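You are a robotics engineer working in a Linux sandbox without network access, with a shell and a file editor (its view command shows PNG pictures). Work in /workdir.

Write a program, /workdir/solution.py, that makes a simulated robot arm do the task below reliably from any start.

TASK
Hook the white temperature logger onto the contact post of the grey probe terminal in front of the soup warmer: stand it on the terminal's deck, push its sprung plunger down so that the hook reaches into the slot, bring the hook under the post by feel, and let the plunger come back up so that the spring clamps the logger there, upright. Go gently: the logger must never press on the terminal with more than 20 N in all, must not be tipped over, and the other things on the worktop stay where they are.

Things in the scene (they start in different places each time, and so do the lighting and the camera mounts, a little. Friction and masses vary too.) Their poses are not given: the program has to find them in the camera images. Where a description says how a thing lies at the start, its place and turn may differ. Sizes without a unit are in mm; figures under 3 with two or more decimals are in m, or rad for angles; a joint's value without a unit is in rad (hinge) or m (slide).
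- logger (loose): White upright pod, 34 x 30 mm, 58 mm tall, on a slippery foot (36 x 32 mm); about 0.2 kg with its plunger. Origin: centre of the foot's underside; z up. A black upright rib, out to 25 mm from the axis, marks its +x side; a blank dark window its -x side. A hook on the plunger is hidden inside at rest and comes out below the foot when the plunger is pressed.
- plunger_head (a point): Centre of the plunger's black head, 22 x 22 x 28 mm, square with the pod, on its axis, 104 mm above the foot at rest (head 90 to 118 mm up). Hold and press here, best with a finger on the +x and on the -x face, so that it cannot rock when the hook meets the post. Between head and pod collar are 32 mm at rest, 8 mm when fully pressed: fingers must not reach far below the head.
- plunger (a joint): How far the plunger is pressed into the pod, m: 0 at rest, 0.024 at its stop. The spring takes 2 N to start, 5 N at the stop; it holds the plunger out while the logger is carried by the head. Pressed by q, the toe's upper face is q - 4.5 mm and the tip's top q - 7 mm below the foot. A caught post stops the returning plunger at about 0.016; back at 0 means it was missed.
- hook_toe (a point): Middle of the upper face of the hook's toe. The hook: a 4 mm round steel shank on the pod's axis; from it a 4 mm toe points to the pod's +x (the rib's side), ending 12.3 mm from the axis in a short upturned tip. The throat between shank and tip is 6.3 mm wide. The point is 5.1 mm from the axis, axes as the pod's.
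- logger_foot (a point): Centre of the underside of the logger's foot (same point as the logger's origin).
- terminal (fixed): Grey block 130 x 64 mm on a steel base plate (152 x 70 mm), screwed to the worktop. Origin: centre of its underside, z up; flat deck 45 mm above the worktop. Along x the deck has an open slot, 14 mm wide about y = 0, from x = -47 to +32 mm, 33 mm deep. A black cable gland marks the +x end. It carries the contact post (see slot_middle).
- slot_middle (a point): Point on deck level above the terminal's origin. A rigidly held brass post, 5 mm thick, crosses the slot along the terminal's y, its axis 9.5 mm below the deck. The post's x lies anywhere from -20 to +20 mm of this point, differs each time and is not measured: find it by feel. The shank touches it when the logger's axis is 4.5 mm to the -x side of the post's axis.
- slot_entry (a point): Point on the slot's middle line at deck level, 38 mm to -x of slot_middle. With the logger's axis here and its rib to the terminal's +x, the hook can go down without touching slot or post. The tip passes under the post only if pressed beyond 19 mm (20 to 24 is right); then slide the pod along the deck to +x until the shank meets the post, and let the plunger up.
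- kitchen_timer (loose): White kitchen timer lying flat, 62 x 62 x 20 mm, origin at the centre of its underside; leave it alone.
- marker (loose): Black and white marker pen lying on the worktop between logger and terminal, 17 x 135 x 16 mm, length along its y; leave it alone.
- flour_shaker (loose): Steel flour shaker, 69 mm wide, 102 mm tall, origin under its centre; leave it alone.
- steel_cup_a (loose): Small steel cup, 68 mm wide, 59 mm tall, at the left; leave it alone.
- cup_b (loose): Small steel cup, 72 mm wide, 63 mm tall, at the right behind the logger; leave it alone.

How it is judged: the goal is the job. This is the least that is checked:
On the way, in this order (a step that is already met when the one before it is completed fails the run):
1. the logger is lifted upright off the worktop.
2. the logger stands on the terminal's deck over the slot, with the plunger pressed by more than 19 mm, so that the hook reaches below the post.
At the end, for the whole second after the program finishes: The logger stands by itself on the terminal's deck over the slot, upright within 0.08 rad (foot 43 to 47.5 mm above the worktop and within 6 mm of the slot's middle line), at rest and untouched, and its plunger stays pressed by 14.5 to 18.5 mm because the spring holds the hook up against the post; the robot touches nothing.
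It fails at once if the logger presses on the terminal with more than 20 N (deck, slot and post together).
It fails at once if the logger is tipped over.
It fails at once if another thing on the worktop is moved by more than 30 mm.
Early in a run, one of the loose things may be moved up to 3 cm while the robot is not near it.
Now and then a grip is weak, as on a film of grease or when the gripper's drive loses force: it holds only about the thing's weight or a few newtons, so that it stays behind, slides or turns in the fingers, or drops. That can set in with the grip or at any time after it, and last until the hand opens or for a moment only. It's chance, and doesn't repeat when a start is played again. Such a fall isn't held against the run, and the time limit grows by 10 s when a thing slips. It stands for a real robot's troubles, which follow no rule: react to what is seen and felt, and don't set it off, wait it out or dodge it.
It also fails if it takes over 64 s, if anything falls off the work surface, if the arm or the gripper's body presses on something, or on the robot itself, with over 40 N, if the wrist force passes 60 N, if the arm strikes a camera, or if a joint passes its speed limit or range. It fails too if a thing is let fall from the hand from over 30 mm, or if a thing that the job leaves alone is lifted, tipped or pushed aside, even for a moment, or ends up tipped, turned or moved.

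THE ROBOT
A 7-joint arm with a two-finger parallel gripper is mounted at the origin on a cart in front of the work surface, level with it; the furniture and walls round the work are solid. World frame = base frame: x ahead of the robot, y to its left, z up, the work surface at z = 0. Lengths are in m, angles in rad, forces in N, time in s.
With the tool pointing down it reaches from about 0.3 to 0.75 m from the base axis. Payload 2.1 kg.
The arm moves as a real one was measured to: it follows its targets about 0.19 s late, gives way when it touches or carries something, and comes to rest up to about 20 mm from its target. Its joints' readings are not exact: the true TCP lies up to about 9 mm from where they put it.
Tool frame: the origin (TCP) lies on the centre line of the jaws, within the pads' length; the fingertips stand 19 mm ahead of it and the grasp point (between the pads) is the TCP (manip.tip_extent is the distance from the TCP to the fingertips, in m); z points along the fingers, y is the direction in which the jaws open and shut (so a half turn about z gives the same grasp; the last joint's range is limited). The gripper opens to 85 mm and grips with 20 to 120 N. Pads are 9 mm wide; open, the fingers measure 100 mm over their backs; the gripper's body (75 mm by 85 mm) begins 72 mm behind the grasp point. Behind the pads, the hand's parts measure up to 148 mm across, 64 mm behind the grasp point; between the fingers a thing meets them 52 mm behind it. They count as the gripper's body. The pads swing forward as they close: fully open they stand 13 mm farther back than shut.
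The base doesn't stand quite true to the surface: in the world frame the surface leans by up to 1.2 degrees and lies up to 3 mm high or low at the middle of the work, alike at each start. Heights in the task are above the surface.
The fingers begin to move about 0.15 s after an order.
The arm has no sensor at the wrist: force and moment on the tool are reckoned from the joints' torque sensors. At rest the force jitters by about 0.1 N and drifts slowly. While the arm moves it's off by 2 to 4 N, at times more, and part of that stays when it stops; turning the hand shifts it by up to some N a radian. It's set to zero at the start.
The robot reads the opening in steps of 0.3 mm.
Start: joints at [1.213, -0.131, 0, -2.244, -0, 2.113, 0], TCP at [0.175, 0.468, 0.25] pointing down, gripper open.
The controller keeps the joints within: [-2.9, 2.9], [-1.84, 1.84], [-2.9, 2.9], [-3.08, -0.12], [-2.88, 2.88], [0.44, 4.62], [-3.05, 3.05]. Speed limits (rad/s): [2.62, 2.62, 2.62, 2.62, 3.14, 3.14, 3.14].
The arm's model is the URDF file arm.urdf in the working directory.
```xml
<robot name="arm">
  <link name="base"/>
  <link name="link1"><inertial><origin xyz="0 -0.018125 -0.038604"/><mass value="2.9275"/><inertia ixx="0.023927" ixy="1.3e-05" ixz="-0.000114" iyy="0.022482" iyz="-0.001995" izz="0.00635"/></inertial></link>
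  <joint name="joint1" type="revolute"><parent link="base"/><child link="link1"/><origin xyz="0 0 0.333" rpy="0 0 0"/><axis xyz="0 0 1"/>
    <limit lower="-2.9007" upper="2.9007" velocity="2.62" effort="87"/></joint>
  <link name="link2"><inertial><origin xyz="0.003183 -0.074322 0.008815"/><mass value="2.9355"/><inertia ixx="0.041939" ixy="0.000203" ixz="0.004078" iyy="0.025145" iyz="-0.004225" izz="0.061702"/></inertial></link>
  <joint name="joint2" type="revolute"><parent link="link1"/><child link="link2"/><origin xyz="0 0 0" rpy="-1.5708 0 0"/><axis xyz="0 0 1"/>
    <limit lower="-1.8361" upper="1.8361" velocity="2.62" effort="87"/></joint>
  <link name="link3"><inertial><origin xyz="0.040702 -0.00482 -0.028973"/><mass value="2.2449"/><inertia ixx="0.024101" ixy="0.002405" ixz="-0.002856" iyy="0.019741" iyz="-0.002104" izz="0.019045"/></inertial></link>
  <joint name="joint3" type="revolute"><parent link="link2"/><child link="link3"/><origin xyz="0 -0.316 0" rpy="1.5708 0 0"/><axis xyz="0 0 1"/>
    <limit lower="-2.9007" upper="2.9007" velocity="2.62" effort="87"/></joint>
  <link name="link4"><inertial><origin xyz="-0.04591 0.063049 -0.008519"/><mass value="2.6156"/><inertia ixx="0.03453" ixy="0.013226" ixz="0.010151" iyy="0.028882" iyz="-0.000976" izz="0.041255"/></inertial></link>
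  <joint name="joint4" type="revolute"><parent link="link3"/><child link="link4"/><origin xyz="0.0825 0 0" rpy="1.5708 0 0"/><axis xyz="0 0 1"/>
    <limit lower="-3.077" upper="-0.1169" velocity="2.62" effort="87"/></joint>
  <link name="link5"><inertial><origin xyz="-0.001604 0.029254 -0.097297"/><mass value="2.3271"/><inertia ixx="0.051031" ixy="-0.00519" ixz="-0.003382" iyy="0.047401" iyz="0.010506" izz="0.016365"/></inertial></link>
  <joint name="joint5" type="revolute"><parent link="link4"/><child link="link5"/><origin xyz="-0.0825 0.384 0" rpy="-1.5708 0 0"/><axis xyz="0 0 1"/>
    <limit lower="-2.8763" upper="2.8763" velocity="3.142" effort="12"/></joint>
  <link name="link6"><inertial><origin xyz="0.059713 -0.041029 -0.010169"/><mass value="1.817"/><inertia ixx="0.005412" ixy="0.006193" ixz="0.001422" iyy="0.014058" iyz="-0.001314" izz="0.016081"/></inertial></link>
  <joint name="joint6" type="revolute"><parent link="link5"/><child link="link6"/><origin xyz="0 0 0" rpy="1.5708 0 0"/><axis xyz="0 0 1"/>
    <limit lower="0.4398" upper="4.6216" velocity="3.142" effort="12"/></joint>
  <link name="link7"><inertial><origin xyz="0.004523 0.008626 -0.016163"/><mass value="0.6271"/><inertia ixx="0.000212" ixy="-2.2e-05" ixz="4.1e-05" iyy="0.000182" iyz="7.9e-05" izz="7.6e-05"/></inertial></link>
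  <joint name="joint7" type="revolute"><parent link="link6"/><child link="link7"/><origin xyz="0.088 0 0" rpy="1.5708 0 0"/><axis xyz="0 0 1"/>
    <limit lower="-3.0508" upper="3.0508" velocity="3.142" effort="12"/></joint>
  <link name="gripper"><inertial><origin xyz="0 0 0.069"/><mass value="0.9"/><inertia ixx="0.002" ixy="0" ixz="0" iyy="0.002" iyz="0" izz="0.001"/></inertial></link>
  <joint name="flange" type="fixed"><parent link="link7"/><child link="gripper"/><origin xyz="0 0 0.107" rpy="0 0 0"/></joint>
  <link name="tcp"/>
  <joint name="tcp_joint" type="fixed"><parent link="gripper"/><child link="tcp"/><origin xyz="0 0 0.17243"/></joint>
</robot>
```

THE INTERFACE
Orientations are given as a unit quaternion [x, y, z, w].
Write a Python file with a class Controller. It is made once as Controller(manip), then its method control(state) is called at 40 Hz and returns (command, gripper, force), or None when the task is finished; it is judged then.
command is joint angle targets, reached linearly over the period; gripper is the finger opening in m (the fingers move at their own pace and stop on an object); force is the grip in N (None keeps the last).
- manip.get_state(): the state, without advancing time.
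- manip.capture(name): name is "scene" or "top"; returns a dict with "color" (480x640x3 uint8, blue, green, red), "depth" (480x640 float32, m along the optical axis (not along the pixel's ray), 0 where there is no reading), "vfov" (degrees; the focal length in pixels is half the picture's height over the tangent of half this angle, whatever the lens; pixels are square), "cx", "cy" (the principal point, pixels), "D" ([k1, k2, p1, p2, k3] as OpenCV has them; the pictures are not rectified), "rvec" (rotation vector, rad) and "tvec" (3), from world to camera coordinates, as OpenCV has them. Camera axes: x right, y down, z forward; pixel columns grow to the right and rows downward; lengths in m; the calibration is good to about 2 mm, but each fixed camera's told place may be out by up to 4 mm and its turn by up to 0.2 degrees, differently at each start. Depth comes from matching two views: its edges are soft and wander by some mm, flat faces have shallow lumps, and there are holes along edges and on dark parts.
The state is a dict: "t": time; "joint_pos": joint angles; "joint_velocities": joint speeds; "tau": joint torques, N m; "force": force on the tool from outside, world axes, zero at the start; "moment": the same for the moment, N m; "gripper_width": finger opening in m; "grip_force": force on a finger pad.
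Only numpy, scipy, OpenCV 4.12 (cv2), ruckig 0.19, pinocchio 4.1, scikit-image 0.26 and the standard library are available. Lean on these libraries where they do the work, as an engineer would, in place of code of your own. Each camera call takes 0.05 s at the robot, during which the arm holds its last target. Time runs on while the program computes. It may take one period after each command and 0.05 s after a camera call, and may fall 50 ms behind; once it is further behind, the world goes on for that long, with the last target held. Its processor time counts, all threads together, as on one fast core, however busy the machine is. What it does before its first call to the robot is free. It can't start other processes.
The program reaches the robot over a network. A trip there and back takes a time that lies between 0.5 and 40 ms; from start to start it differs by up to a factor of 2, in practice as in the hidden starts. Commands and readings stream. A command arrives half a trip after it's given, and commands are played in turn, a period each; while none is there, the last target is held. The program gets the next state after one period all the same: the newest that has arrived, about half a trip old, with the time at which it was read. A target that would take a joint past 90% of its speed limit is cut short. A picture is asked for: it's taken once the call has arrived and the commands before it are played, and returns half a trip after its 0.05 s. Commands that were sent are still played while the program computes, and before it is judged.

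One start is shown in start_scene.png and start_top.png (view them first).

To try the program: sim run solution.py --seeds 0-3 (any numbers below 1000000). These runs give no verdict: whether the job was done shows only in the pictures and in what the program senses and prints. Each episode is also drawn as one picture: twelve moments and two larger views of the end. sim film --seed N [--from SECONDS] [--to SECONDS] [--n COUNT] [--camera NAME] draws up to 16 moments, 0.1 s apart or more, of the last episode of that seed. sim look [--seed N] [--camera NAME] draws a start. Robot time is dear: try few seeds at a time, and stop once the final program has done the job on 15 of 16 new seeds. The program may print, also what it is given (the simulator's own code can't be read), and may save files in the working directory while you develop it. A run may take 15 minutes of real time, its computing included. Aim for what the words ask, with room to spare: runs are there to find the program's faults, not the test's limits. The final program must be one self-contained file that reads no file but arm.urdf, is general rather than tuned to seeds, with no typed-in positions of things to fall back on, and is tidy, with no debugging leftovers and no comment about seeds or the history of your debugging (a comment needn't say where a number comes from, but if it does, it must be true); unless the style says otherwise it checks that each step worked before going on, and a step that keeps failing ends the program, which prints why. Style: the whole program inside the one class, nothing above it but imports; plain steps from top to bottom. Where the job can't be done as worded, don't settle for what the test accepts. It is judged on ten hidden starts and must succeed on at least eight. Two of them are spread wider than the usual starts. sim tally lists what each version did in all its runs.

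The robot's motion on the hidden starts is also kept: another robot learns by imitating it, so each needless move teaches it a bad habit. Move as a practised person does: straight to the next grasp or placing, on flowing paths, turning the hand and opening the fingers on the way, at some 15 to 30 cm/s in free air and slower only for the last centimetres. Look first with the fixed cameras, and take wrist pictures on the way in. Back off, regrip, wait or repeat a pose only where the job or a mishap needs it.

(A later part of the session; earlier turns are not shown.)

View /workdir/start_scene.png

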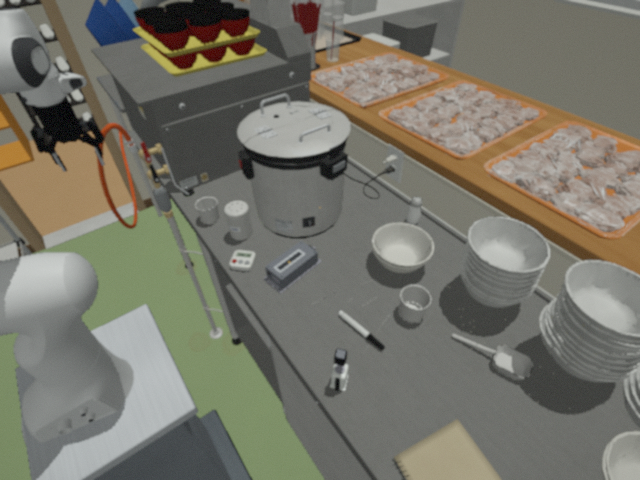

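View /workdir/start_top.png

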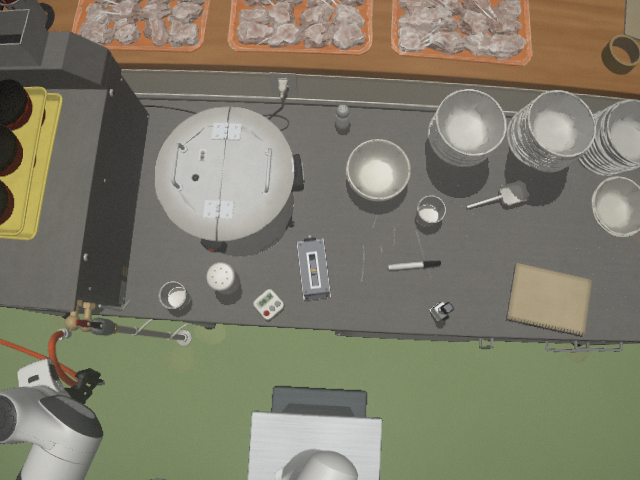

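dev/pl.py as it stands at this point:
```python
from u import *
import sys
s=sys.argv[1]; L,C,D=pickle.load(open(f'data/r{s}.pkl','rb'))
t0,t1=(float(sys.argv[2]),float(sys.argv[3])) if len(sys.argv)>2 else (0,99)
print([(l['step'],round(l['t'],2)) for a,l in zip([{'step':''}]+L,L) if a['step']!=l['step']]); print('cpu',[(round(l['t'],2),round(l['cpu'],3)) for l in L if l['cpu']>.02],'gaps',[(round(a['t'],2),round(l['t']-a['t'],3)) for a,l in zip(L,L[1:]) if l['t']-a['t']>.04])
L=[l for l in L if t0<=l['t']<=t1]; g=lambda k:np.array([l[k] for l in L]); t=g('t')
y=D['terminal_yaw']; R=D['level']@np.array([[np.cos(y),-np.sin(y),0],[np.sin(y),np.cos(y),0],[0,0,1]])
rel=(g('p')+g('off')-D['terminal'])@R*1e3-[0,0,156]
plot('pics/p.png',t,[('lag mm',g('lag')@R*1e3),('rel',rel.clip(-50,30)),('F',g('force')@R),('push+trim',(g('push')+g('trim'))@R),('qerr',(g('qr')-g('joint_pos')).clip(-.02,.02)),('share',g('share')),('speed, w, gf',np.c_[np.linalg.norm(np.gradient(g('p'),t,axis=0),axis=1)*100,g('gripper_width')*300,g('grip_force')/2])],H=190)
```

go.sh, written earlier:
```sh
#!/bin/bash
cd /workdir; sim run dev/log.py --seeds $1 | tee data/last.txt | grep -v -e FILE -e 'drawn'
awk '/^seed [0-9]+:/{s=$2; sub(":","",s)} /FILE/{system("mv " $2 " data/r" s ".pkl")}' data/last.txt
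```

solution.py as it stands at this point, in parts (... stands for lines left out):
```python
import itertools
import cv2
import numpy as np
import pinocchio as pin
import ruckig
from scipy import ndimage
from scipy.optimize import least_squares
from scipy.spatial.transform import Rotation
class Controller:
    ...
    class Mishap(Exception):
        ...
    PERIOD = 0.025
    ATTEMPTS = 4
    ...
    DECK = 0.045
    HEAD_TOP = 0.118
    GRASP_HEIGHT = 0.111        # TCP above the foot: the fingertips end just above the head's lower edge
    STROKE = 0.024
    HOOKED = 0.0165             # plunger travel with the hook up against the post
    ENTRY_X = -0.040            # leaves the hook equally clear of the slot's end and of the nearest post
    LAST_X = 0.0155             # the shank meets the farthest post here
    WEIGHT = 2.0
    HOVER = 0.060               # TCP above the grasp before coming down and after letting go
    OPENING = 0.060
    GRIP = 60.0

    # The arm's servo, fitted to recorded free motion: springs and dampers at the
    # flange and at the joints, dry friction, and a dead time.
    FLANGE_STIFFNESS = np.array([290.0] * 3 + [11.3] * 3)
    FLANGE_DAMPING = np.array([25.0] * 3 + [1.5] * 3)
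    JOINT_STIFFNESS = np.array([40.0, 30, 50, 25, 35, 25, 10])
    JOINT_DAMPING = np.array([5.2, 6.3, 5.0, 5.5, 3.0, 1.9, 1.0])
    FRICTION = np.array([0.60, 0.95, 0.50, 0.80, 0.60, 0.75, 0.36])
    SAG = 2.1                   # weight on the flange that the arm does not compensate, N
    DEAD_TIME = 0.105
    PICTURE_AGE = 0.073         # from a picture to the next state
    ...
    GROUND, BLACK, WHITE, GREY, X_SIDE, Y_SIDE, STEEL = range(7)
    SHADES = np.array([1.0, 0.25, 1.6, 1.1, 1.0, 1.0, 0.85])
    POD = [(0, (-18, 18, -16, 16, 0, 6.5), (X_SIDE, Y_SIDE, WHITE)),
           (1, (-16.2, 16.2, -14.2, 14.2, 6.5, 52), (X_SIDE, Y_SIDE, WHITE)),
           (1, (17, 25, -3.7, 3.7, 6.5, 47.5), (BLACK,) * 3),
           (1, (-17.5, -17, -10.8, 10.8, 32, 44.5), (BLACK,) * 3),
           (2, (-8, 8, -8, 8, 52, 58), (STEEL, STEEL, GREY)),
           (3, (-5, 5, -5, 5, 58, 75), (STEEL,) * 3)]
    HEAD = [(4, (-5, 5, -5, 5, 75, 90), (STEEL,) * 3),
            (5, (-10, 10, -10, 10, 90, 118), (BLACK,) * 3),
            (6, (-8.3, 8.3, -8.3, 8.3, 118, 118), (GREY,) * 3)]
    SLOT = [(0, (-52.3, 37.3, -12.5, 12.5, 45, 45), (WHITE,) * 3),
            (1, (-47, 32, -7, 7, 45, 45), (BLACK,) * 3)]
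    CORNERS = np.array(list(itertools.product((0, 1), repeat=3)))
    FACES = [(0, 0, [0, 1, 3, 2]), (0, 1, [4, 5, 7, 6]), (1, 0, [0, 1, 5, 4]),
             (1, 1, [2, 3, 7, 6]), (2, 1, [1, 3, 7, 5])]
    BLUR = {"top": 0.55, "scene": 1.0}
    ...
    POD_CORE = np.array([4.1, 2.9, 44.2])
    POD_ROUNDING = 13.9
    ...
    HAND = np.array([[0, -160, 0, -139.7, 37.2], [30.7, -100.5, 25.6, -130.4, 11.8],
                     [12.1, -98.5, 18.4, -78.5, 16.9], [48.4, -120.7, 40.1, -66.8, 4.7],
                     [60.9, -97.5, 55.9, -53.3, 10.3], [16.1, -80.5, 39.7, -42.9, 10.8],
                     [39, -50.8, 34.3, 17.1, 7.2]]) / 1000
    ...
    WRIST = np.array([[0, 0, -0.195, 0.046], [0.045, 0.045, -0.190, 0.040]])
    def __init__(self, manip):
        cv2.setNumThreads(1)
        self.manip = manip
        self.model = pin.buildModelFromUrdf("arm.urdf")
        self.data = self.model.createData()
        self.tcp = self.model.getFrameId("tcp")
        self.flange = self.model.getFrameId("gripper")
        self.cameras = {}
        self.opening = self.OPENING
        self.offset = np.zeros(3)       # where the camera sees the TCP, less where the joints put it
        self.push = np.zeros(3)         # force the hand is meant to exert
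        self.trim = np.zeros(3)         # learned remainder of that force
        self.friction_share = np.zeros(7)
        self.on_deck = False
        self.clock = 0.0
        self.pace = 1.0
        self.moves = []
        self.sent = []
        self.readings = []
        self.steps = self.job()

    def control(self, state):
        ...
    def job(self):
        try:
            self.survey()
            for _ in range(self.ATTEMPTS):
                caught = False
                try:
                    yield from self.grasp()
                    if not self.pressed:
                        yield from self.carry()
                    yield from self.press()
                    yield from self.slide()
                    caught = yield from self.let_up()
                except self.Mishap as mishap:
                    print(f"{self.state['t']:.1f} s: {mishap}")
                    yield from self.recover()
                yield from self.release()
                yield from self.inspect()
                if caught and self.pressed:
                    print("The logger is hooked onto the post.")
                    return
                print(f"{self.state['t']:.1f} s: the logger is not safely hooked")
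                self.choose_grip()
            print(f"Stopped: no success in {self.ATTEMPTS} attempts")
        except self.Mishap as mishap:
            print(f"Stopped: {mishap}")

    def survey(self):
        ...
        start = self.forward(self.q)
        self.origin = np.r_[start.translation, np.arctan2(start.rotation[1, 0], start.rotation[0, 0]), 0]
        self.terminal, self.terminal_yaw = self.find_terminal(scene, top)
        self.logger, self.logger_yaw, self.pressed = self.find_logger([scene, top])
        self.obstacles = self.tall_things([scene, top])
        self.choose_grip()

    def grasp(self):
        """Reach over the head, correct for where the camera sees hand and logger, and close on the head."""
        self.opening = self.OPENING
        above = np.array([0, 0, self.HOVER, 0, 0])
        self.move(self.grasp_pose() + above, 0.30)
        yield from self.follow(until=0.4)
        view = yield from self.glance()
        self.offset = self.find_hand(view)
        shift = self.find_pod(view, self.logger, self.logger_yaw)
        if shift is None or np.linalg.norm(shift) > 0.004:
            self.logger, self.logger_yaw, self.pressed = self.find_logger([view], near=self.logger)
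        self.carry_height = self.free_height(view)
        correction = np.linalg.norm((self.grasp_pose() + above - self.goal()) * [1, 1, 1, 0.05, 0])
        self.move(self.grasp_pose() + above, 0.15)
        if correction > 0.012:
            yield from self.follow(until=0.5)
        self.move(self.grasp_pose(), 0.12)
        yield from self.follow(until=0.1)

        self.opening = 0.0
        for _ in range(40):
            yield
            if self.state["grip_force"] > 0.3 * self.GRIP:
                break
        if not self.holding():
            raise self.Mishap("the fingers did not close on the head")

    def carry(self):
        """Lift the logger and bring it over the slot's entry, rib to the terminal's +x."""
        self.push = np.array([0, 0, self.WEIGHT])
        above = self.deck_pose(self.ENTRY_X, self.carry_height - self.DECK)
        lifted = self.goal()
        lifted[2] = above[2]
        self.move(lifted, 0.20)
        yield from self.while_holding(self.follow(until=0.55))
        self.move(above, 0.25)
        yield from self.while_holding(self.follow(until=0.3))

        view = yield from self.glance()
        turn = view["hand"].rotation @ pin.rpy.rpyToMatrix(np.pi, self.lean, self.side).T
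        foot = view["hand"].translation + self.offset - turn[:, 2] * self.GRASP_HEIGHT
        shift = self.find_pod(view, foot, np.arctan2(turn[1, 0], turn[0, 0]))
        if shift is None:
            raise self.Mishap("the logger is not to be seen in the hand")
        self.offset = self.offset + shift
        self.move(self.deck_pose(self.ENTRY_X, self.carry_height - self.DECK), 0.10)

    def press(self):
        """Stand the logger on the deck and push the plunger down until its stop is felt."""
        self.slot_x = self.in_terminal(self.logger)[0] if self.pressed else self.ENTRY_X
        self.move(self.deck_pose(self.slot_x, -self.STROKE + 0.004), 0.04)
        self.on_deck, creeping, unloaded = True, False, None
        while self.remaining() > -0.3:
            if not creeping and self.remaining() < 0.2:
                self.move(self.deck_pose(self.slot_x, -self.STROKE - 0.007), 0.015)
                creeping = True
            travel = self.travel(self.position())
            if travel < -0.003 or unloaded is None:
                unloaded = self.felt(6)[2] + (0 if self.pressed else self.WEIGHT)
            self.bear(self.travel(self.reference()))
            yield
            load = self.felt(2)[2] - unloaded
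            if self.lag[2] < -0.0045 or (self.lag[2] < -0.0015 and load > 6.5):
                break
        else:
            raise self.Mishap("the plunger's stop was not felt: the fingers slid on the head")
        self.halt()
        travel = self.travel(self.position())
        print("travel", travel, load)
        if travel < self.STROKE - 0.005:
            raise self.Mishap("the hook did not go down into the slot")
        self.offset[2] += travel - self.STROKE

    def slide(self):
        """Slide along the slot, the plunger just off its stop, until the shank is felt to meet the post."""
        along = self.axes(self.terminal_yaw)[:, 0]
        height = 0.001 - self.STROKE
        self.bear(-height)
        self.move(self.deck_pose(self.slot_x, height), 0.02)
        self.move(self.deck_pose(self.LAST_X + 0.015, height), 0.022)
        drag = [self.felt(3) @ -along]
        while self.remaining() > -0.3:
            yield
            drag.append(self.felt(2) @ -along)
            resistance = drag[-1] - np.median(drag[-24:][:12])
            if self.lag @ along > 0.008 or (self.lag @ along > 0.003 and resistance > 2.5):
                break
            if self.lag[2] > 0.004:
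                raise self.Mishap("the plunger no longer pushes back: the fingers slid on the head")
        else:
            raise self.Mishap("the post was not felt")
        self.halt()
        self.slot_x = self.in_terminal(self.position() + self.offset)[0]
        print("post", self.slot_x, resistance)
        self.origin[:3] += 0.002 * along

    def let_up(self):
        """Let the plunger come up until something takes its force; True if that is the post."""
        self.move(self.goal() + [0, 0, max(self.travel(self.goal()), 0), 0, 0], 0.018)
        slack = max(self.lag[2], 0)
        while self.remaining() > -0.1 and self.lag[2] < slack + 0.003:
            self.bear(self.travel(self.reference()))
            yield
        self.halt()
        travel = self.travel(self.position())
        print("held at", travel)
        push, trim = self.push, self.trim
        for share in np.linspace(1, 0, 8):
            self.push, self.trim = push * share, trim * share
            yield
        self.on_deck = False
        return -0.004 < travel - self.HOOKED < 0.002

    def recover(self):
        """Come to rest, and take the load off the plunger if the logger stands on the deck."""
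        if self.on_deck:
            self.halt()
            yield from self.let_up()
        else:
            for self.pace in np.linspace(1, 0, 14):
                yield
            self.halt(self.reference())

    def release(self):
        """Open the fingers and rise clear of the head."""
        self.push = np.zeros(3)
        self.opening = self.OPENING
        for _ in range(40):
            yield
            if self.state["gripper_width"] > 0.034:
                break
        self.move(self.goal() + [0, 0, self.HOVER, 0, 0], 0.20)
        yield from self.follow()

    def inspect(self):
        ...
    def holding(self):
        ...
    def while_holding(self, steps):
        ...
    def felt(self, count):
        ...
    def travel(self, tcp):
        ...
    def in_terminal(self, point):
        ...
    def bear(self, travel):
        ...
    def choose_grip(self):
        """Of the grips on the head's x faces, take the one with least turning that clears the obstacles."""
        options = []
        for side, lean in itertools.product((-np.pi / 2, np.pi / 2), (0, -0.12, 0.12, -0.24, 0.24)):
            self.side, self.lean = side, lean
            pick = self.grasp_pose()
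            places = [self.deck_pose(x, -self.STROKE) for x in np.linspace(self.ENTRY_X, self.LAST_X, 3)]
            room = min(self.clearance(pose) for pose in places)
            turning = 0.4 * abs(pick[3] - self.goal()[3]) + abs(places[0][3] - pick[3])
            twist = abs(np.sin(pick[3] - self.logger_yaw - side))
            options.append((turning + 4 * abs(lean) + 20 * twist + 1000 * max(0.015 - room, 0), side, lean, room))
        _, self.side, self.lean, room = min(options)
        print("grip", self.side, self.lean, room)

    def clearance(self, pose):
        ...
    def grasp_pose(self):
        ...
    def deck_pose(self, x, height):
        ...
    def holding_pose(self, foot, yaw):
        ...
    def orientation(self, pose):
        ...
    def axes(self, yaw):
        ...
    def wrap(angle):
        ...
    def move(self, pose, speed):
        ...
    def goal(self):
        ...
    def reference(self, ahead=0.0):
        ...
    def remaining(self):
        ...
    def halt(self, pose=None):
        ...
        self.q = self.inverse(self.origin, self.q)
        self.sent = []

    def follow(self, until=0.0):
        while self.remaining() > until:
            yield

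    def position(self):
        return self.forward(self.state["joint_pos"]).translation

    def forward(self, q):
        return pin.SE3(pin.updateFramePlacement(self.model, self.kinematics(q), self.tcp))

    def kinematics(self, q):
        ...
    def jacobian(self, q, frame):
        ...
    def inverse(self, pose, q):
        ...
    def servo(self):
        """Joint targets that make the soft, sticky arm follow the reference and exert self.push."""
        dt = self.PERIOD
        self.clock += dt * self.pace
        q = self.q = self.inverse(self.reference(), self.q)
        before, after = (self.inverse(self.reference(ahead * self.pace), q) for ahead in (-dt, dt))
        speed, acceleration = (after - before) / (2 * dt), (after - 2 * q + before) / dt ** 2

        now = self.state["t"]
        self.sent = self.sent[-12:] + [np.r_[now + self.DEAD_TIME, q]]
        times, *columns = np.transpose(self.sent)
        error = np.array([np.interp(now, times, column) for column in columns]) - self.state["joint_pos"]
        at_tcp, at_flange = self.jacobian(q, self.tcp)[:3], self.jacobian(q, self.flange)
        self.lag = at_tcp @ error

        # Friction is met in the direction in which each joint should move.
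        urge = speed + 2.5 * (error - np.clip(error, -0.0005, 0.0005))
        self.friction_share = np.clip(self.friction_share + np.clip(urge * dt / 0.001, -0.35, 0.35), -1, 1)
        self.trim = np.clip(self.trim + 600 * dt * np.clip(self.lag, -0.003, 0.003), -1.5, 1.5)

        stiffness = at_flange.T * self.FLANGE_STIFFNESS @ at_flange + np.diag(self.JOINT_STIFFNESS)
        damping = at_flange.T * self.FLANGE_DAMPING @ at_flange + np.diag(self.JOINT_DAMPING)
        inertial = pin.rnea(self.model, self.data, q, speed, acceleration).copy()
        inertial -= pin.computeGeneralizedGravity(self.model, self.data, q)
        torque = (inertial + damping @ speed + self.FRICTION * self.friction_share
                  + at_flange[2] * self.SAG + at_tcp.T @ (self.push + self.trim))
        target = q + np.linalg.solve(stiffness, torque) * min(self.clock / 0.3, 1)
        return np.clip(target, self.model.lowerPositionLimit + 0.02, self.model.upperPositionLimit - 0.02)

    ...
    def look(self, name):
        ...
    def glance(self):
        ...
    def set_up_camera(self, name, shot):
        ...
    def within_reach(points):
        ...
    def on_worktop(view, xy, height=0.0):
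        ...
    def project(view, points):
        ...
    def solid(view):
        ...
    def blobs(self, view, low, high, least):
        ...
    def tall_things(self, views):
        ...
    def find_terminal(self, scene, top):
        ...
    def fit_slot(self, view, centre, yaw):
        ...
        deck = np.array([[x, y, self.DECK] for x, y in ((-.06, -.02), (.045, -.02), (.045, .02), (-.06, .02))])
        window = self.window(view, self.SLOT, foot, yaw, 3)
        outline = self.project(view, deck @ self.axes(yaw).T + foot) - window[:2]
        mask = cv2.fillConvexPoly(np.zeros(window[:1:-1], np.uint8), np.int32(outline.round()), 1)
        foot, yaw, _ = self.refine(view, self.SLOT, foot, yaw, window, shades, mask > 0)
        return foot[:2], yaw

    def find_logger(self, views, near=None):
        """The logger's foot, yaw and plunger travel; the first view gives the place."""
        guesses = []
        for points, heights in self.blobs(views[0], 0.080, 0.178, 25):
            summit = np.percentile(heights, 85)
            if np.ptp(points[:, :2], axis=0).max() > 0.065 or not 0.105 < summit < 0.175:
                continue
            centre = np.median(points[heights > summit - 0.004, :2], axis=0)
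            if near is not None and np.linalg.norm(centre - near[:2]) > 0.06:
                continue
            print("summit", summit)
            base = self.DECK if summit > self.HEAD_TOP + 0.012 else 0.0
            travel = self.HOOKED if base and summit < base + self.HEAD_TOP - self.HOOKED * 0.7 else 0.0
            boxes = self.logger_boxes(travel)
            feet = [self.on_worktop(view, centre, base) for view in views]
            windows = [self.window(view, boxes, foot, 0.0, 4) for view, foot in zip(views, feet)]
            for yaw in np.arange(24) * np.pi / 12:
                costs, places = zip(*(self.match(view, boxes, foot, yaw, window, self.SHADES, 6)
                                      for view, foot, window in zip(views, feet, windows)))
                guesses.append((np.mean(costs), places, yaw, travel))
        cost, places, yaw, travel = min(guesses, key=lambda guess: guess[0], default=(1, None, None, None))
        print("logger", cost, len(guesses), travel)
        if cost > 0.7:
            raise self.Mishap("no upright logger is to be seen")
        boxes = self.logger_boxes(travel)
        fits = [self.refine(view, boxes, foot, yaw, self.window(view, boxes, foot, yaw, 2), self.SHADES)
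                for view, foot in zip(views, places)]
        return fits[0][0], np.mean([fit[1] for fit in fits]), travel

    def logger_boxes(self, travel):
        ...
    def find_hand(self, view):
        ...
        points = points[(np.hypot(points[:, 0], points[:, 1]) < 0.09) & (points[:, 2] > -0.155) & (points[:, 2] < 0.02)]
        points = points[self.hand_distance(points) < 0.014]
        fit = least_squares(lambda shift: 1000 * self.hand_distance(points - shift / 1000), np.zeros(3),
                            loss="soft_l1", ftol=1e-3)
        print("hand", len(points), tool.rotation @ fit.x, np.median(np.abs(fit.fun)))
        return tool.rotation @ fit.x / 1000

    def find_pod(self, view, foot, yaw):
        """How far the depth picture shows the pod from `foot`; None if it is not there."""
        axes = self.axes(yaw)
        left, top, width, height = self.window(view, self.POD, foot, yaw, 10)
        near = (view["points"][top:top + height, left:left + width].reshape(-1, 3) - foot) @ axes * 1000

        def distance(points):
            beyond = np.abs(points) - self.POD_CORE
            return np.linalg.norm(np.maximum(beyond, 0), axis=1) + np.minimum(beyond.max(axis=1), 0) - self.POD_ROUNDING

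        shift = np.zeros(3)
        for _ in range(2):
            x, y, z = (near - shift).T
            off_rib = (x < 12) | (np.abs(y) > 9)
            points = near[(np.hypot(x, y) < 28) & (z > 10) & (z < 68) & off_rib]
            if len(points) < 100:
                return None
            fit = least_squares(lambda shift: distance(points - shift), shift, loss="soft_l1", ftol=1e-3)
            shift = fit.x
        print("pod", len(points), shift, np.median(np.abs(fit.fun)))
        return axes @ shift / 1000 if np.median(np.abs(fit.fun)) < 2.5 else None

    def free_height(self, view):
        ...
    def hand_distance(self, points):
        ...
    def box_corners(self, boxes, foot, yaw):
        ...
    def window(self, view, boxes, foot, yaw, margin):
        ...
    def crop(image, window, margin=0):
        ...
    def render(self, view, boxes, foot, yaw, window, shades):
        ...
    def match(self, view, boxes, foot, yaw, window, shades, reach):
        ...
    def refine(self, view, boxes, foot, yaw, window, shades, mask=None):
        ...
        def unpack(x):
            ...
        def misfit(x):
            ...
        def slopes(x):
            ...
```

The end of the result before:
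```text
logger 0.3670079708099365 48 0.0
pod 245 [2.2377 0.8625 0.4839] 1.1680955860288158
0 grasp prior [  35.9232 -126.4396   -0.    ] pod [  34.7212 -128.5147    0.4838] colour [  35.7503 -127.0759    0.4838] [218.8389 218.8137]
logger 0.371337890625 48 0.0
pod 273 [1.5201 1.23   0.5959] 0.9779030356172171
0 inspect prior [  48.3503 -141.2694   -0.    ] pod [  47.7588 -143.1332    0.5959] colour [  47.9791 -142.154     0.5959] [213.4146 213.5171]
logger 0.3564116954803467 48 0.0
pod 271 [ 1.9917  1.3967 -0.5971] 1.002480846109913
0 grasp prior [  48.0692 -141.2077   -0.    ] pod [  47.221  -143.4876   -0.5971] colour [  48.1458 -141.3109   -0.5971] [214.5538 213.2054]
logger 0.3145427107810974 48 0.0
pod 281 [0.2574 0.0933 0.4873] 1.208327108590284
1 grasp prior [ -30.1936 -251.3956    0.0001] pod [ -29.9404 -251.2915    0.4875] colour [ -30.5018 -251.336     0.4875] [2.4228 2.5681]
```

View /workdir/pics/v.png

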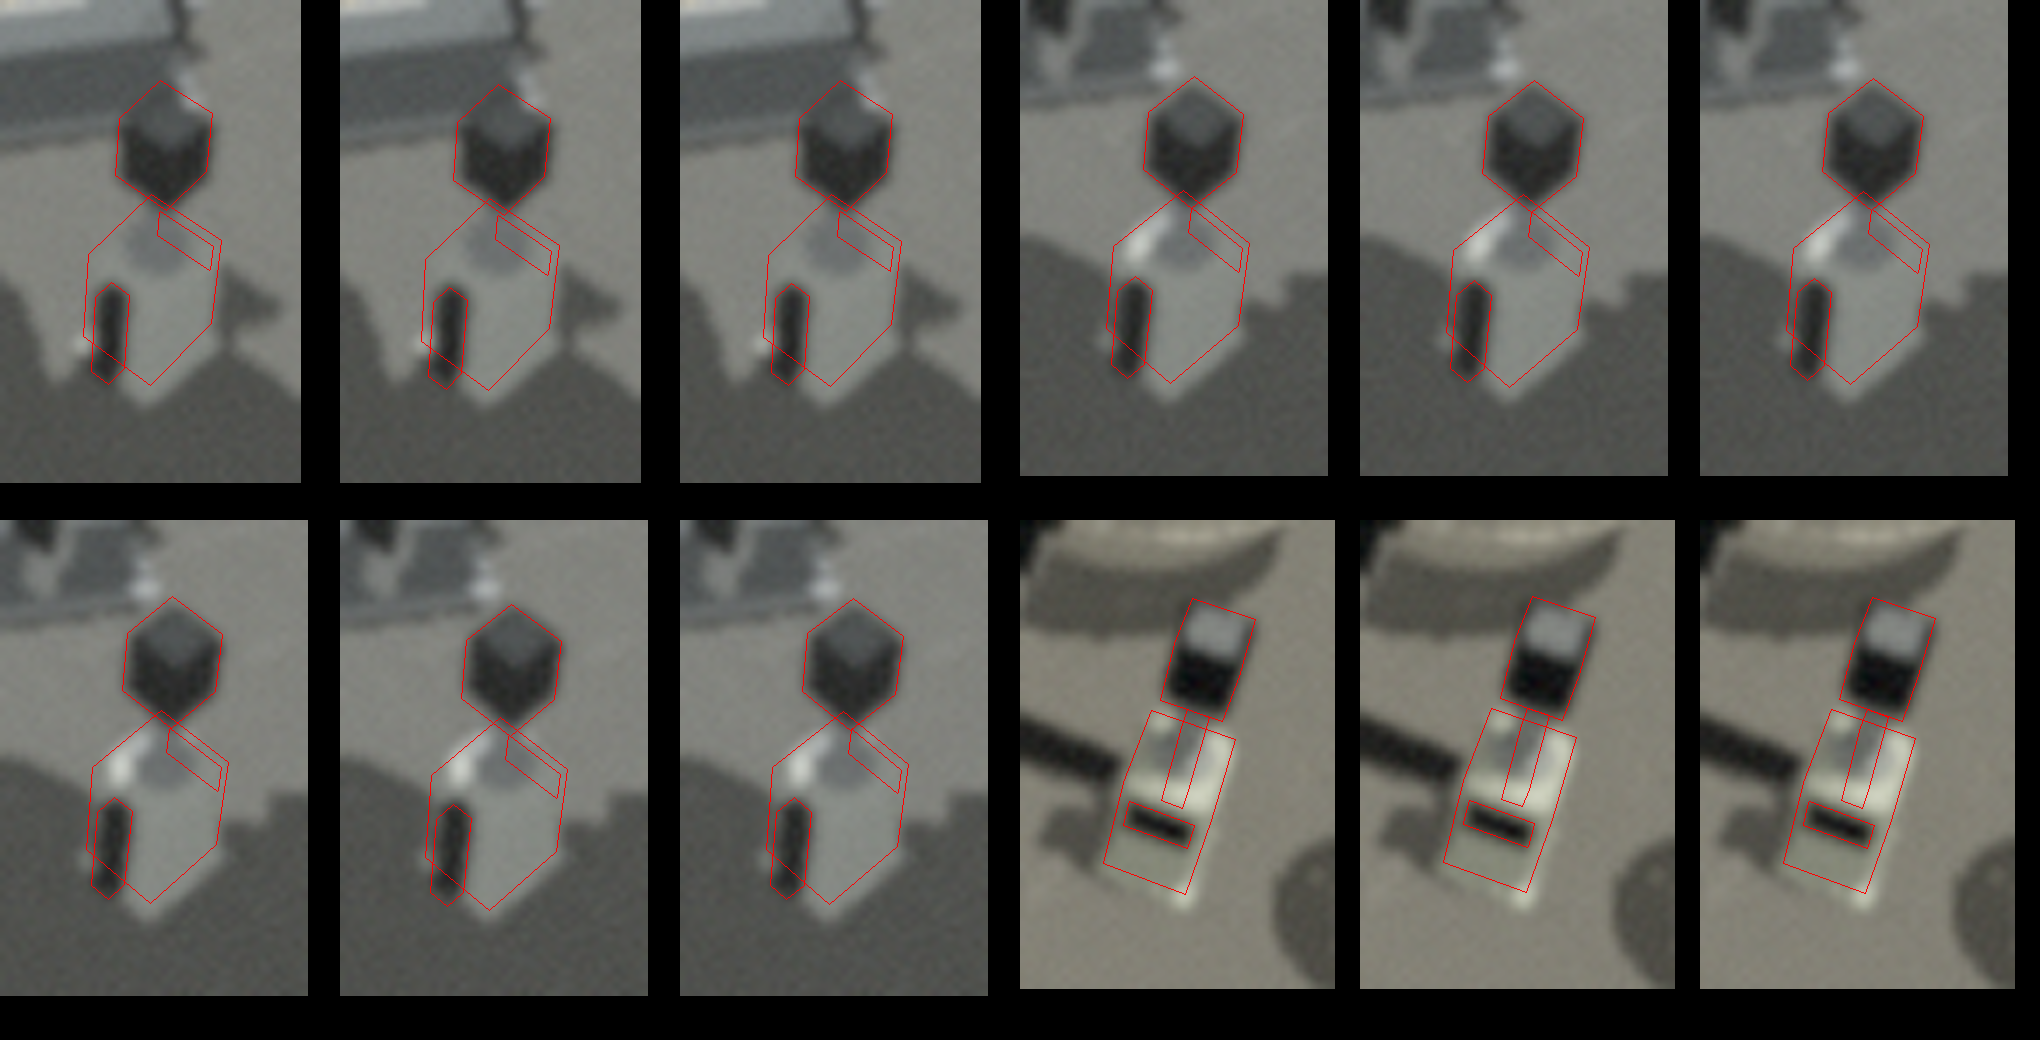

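```bash
cd /workdir; python3 - <<'E'
s=open('solution.py').read()
def rep(a,b):
    global s
    assert s.count(a)==1,(s.count(a),a); s=s.replace(a,b)
def between(a,b,new):
    global s
    i=s.index(a); j=s.index(b,i); s=s[:i]+new+s[j:]
between("    # The arm's servo","    DEAD_TIME",'''    # The arm's servo, fitted to recorded motion: springs and dampers at the
    # flange and at the joints, dry friction, and a dead time.
    FLANGE_STIFFNESS = np.array([385.0] * 3 + [15.0] * 3)
    FLANGE_DAMPING = np.array([33.0] * 3 + [2.0] * 3)
    JOINT_STIFFNESS = np.array([53.0, 40, 66, 33, 46, 33, 13])
    JOINT_DAMPING = np.array([6.9, 8.4, 6.6, 7.3, 4.0, 2.5, 1.3])
    FRICTION = np.array([0.80, 1.26, 0.67, 1.08, 0.90, 1.02, 0.49])
    SAG = 2.8                   # weight on the flange that the arm does not compensate, N
''')
rep("600 * dt * np.clip(self.lag, -0.003, 0.003), -1.5, 1.5)","800 * dt * np.clip(self.lag, -0.003, 0.003), -2.0, 2.0)")
rep("    HOVER = 0.060               # TCP above the grasp before coming down and after letting go\n","    HOVER = 0.045               # TCP above the grasp for the last look at the logger\n")
rep("for _ in range(self.ATTEMPTS):","for attempt in range(self.ATTEMPTS):")
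rep("                    yield from self.grasp()\n","                    yield from self.reach()\n                    yield from self.grasp(recheck=attempt == 0)\n")
between("    def grasp(self):","        self.opening = 0.0",'''    def reach(self):
        """Come down over the head in an arc, and correct for where the camera then sees hand and logger."""
        hover = np.array([0, 0, self.HOVER, 0, 0])
        high = self.grasp_pose() + hover
        high[2] += np.clip(self.goal()[2] - high[2], 0, 0.06)
        self.move(high, 0.30)
        yield from self.follow(until=0.6)
        self.move(self.grasp_pose() + hover, 0.15)
        yield from self.follow(until=0.35)

        view = yield from self.glance()
        self.offset = self.find_hand(view)
        if not self.stands_still(view, 0.0035):
            self.logger, self.logger_yaw, self.pressed = self.find_logger([view], nearby=True)
        self.carry_height = self.free_height(view)
        correction = np.linalg.norm((self.grasp_pose() + hover - self.goal())[:2])
        self.move(self.grasp_pose() + hover, 0.15)
        if correction > 0.012:
            yield from self.follow(until=0.5)

    def grasp(self, recheck):
        """Lower the fingers round the head and close them."""
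        self.move(self.grasp_pose(), 0.10)
        for _ in self.follow(until=0.2):
            if self.lag[2] < -0.008:
                raise self.Mishap("a finger came down on something")
            yield
        if recheck and not self.stands_still(self.look("scene"), 0.007):
            raise self.Mishap("the logger is no longer between the fingers")
''')
between("        view = yield from self.glance()\n        turn =","        self.move(self.deck_pose(self.ENTRY_X, self.carry_height - self.DECK), 0.10)",'''        view = yield from self.glance()
        self.offset = self.offset + self.find_held_logger(view)
''')
rep("self.follow(until=0.3))","self.follow(until=0.35))")
between("    def press(self):","    def recover",'''    def press(self):
        """Stand the logger on the deck and push the plunger down until its stop is felt."""
        self.slot_x = self.in_terminal(self.logger)[0] if self.pressed else self.ENTRY_X
        self.move(self.deck_pose(self.slot_x, -self.STROKE + 0.005), 0.04)
        self.on_deck, creeping, unloaded = True, False, None
        while self.remaining() > -0.3:
            if not creeping and self.remaining() < 0.15:
                self.move(self.deck_pose(self.slot_x, -self.STROKE - 0.007), 0.015)
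                creeping = True
            if self.travel(self.position()) < -0.004 or unloaded is None:
                unloaded = self.felt(6)[2] + (0 if self.pressed else self.WEIGHT)
            self.bear(self.travel(self.reference()))
            yield
            load = self.felt(2)[2] - unloaded
            if self.lag[2] < -0.005 or (load > 6.5 and self.velocity()[2] > -0.004):
                break
        else:
            raise self.Mishap("the plunger's stop was not felt: the fingers slid on the head")
        self.halt()
        travel = self.travel(self.position())
        print("travel", travel, load)
        if travel < self.STROKE - 0.007:
            raise self.Mishap("the hook did not go down into the slot")
        self.offset[2] += travel - self.STROKE

    def slide(self):
        """Slide along the slot, the plunger just off its stop, until the shank is felt to meet the post."""
        along, speed, travel = self.axes(self.terminal_yaw)[:, 0], 0.025, self.STROKE - 0.0017
        self.bear(travel)
        self.push += 1.0 * along        # the foot's friction
        self.move(self.deck_pose(self.slot_x, -travel), 0.02)
        self.move(self.deck_pose(self.LAST_X + 0.018, -travel), speed)
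        drag = [self.felt(3) @ -along]
        while self.remaining() > -0.3:
            yield
            drag.append(self.felt(2) @ -along)
            resistance = drag[-1] - np.median(drag[-20:][:10])
            held_up = len(drag) > 20 and self.lag @ along > 0.0025 and self.velocity() @ along < speed / 2
            if self.lag @ along > 0.007 or (held_up and resistance > 2.0):
                break
            if self.lag[2] > 0.004:
                raise self.Mishap("the plunger no longer pushes back: the fingers slid on the head")
        else:
            raise self.Mishap("the post was not felt")
        self.halt()
        print("post", self.in_terminal(self.position() + self.offset)[0], resistance)
        self.origin[:3] += 0.002 * along

    def let_up(self):
        """Let the plunger come up until something takes its force; True if that is the post."""
        pressing = self.felt(12)[2]
        self.move(self.goal() + [0, 0, max(self.travel(self.goal()), 0), 0, 0], 0.018)
        while self.remaining() > -0.1:
            self.bear(self.travel(self.reference()))
            yield
            relieved = pressing - self.felt(2)[2] > 3.5
            if self.lag[2] > 0.006 or (relieved and self.lag[2] > 0.002 and self.velocity()[2] < 0.004):
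                break
        self.halt()
        travel = self.travel(self.position())
        print("held at", travel)
        self.on_deck = False
        return -0.004 < travel - self.HOOKED < 0.0015

''')
rep('''        self.push = np.zeros(3)
        self.opening = self.OPENING
        for _''','''        self.push, self.trim = np.zeros(3), np.zeros(3)
        yield from self.wait(0.1)
        self.opening = self.OPENING
        for _''')
rep("    def position(self):",'''    def wait(self, seconds):
        for _ in range(round(seconds / self.PERIOD)):
            yield

    def velocity(self):
        earlier = self.readings[-4]
        way = self.position() - self.forward(earlier["joint_pos"]).translation
        return way / (self.state["t"] - earlier["t"])

    def position(self):''')
rep('''        self.move(self.goal() + [0, 0, self.HOVER, 0, 0], 0.20)
        yield from self.follow()
''','''        self.move(self.goal() + [0, 0, 0.06, 0, 0], 0.20)
        yield from self.follow()
''')
rep('''        view = yield from self.glance()
        self.logger, self.logger_yaw, self.pressed = self.find_logger([view])
''','''        try:
            found = self.find_logger([(yield from self.glance())])
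        except self.Mishap:
            # The hand may hide it: rise and give way towards the robot's left, away from the camera.
            self.move(self.goal() + [-0.05, 0.06, 0.06, 0, 0], 0.20)
            yield from self.follow()
            found = self.find_logger([(yield from self.glance())])
        self.logger, self.logger_yaw, self.pressed = found
''')
rep('''            places = [self.deck_pose(x, -self.STROKE) for x in np.linspace(self.ENTRY_X, self.LAST_X, 3)]
            room = min(self.clearance(pose) for pose in places)
''','''            places = [self.deck_pose(x, height) for x in np.linspace(self.ENTRY_X, self.LAST_X, 3)
                      for height in (0.02, -self.STROKE)]
            arriving = 0.8 * places[0] + 0.2 * np.r_[pick[:2], places[0][2], pick[3:]]
            room = min(self.clearance(pose) for pose in places + [arriving])
''')
rep("def find_logger(self, views, near=None):","def find_logger(self, views, nearby=False):")
rep("the first view gives the place.\"\"\"\n","the first view gives the place.\n\n        With `nearby` it is looked for only about where and how it stood before.\n        \"\"\"\n        yaws = self.logger_yaw + np.arange(-3, 4) * 0.2 if nearby else np.arange(24) * np.pi / 12\n")
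rep("            for yaw in np.arange(24) * np.pi / 12:","            for yaw in yaws:")
rep("if near is not None and np.linalg.norm(centre - near[:2]) > 0.06:","if nearby and np.linalg.norm(centre - self.logger[:2]) > 0.05:")
rep('''            print("summit", summit)\n''','')
rep('''            summit = np.percentile(heights, 85)
''','''            if "hand" in views[0]:
                hand = views[0]["hand"]
                apart = self.hand_distance((points - hand.translation - self.offset) @ hand.rotation) > 0.010
                if apart.sum() < 25:
                    continue
                points, heights = points[apart], heights[apart]
            summit = np.percentile(heights, 85)
''')
rep('''shift, loss="soft_l1", ftol=1e-3)
            shift''','''shift, bounds=(-20, 20),
                                loss="soft_l1", ftol=1e-3)
            shift''')
rep("    def find_pod(",'''    def stands_still(self, view, tolerance):
        shift = self.find_pod(view, self.logger, self.logger_yaw)
        return shift is not None and np.linalg.norm(shift[:2]) < tolerance

    def find_held_logger(self, view):
        """How far the carried logger is from where it should hang: height from depth, place from colour."""
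        axes = view["hand"].rotation @ pin.rpy.rpyToMatrix(np.pi, self.lean, self.side).T
        foot = view["hand"].translation + self.offset - axes[:, 2] * self.GRASP_HEIGHT
        yaw = np.arctan2(axes[1, 0], axes[0, 0])
        shift = self.find_pod(view, foot, yaw)
        if shift is None:
            raise self.Mishap("the logger is not to be seen in the hand")
        boxes = self.logger_boxes(0.0)
        seen, _, _ = self.refine(view, boxes, foot + shift, yaw, self.window(view, boxes, foot + shift, yaw, 1), self.SHADES)
        print("held", (seen - foot) @ axes * 1000)
        return 0.7 * (seen - foot) + 0.3 * shift if np.linalg.norm(seen - foot - shift) < 0.006 else shift

    def find_pod(''')
open('solution.py','w').write(s)
E
cat >> dev/log.py <<'E'
    def inspect(s):
        yield from super().inspect()
        print('SEEN',(s.in_terminal(s.logger)*1e3).round(1),'yaw',round(np.degrees(s.wrap(s.logger_yaw-s.terminal_yaw)),1),s.pressed)
E
sed -i 's/^ns={}/np.set_printoptions(precision=2,suppress=True); ns={}/' dev/log.py
dev/go.sh 2-5; python3 dev/pl.py 4; python3 dev/t3.py 2 3 4 5 | grep seed
```

View /workdir/pics/p.png

```text
seed 2: ran (14.7 s, 0.23 s of it while the program computed)
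  peaks (forces smoothed over 0.04 s; joint_speed as a share of its limit): {'wrist_N': 8.5, 'joint_speed': 0.57}
  printed:
    logger 0.23914816975593567 48 0.0
    grip -1.5707963267948966 0 1.0
    hand 503 [-3.1   6.77 -2.61] 1.356952944837328
    pod 338 [  4.4  -17.88  -1.67] 1.110527523424496
    logger 0.2452208399772644 7 0.0
    pod 341 [ 0.7  -0.55 -1.57] 0.9363272707764931
    pod 308 [-7.74  4.41  2.63] 1.321589378058209
    held [-5.94  1.4   2.61]
    travel 0.0233257078046451 7.87234136956689
    post 0.002720560808012293 2.2273588710172287
    held at 0.016003779565334275
    logger 0.2900393009185791 48 0.0165
    SEEN [-0.6  0.6 45. ] yaw 2.1 0.0165
    The logger is hooked onto the post.
seed 3: ran (13.11 s, 0.25 s of it while the program computed)
  peaks (forces smoothed over 0.04 s; joint_speed as a share of its limit): {'wrist_N': 9.42, 'joint_speed': 0.63}
  printed:
    logger 0.1817460060119629 48 0.0
    grip -1.5707963267948966 0 1.0
    hand 432 [-3.53  4.65 -2.01] 1.2731888004372944
    pod 211 [-10.02   3.06  20.  ] 4.136173446238926
    logger 0.604339063167572 7 0.0
    pod 375 [ 1.7  -0.72  0.74] 1.0749471030271263
    pod 321 [-4.25  1.66  1.35] 1.1116911567011218
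    held [-3.03  0.98  1.35]
    travel 0.023659055070701374 8.748830926890577
    post -0.017915448799590717 2.16583891492229
    held at 0.015750474550986437
    logger 0.3927648663520813 72 0.0165
    SEEN [-20.7  -2.1  45. ] yaw -8.0 0.0165
    The logger is hooked onto the post.
seed 4: ran (13.61 s, 0.25 s of it while the program computed)
  peaks (forces smoothed over 0.04 s; joint_speed as a share of its limit): {'wrist_N': 8.67, 'joint_speed': 0.34}
  printed:
    logger 0.08920621871948242 72 0.0
    grip 1.5707963267948966 -0.12 0.015124736472825397
    hand 382 [-4.17  2.26  1.74] 1.1591078578276495
    pod 336 [19.26 -5.35 -0.03] 1.0047374793969501
    logger 0.32715660333633423 7 0.0
    pod 322 [ 0.19 -0.89 -1.23] 0.9122270171675249
    pod 266 [-4.9  -2.82  0.28] 1.1621418333772802
    held [-5.06 -3.02  0.3 ]
    travel 0.02409197512300268 6.606718701918764
    post 0.0015711934257523696 2.071342867018023
    held at 0.01542258770635549
    logger 0.3431352972984314 48 0.0165
    SEEN [-0.5 -0.  45. ] yaw 0.2 0.0165
    The logger is hooked onto the post.
seed 5: ran (15.42 s, 0.28 s of it while the program computed)
  peaks (forces smoothed over 0.04 s; joint_speed as a share of its limit): {'wrist_N': 8.96, 'joint_speed': 0.36}
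  printed:
    logger 0.2247447669506073 72 0.0
    grip 1.5707963267948966 0 1.0
    hand 441 [-0.74  4.57 -1.75] 1.2431232798680252
    pod 295 [0.06 0.21 0.33] 0.9983265148133107
    4.5 s: the logger is no longer between the fingers
    logger 0.22511786222457886 48 0.0
    SEEN [ -71.6 -235.    -0. ] yaw -87.4 0.0
    6.0 s: the logger is not safely hooked
    grip 1.5707963267948966 0 1.0
    hand 418 [-0.91  4.63 -1.64] 1.5629960052559526
    pod 280 [-1.2   0.12  1.8 ] 1.050526009849336
    pod 308 [-4.92  1.65  1.2 ] 1.1425999853833444
    held [-3.17 -0.27  1.2 ]
    travel 0.023961017583831346 7.996483048981739
    post -0.020605080865823217 2.9087769470050993
    held at 0.015766371834042642
    logger 0.28578418493270874 48 0.0165
    SEEN [-22.9  -3.4  45. ] yaw -0.0 0.0165
    The logger is hooked onto the post.
4 run
[('reach', 0.0), ('grasp', 3.73), ('carry', 4.91), ('press', 6.64), ('slide', 8.12), ('let_up', 10.09), ('release', 10.87), ('inspect', 12.17)]
cpu [(0.0, 0.308), (3.52, 0.047), (6.64, 0.024)] gaps [(0.0, 0.342), (3.44, 0.083), (4.4, 0.083), (6.56, 0.083)]
seed 2 post-4.5 -0.9538481253489883
seed 3 post-4.5 -21.494457831779997
seed 4 post-4.5 -0.9936260216881898
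seed 5 post-4.5 -23.209925760614002
```

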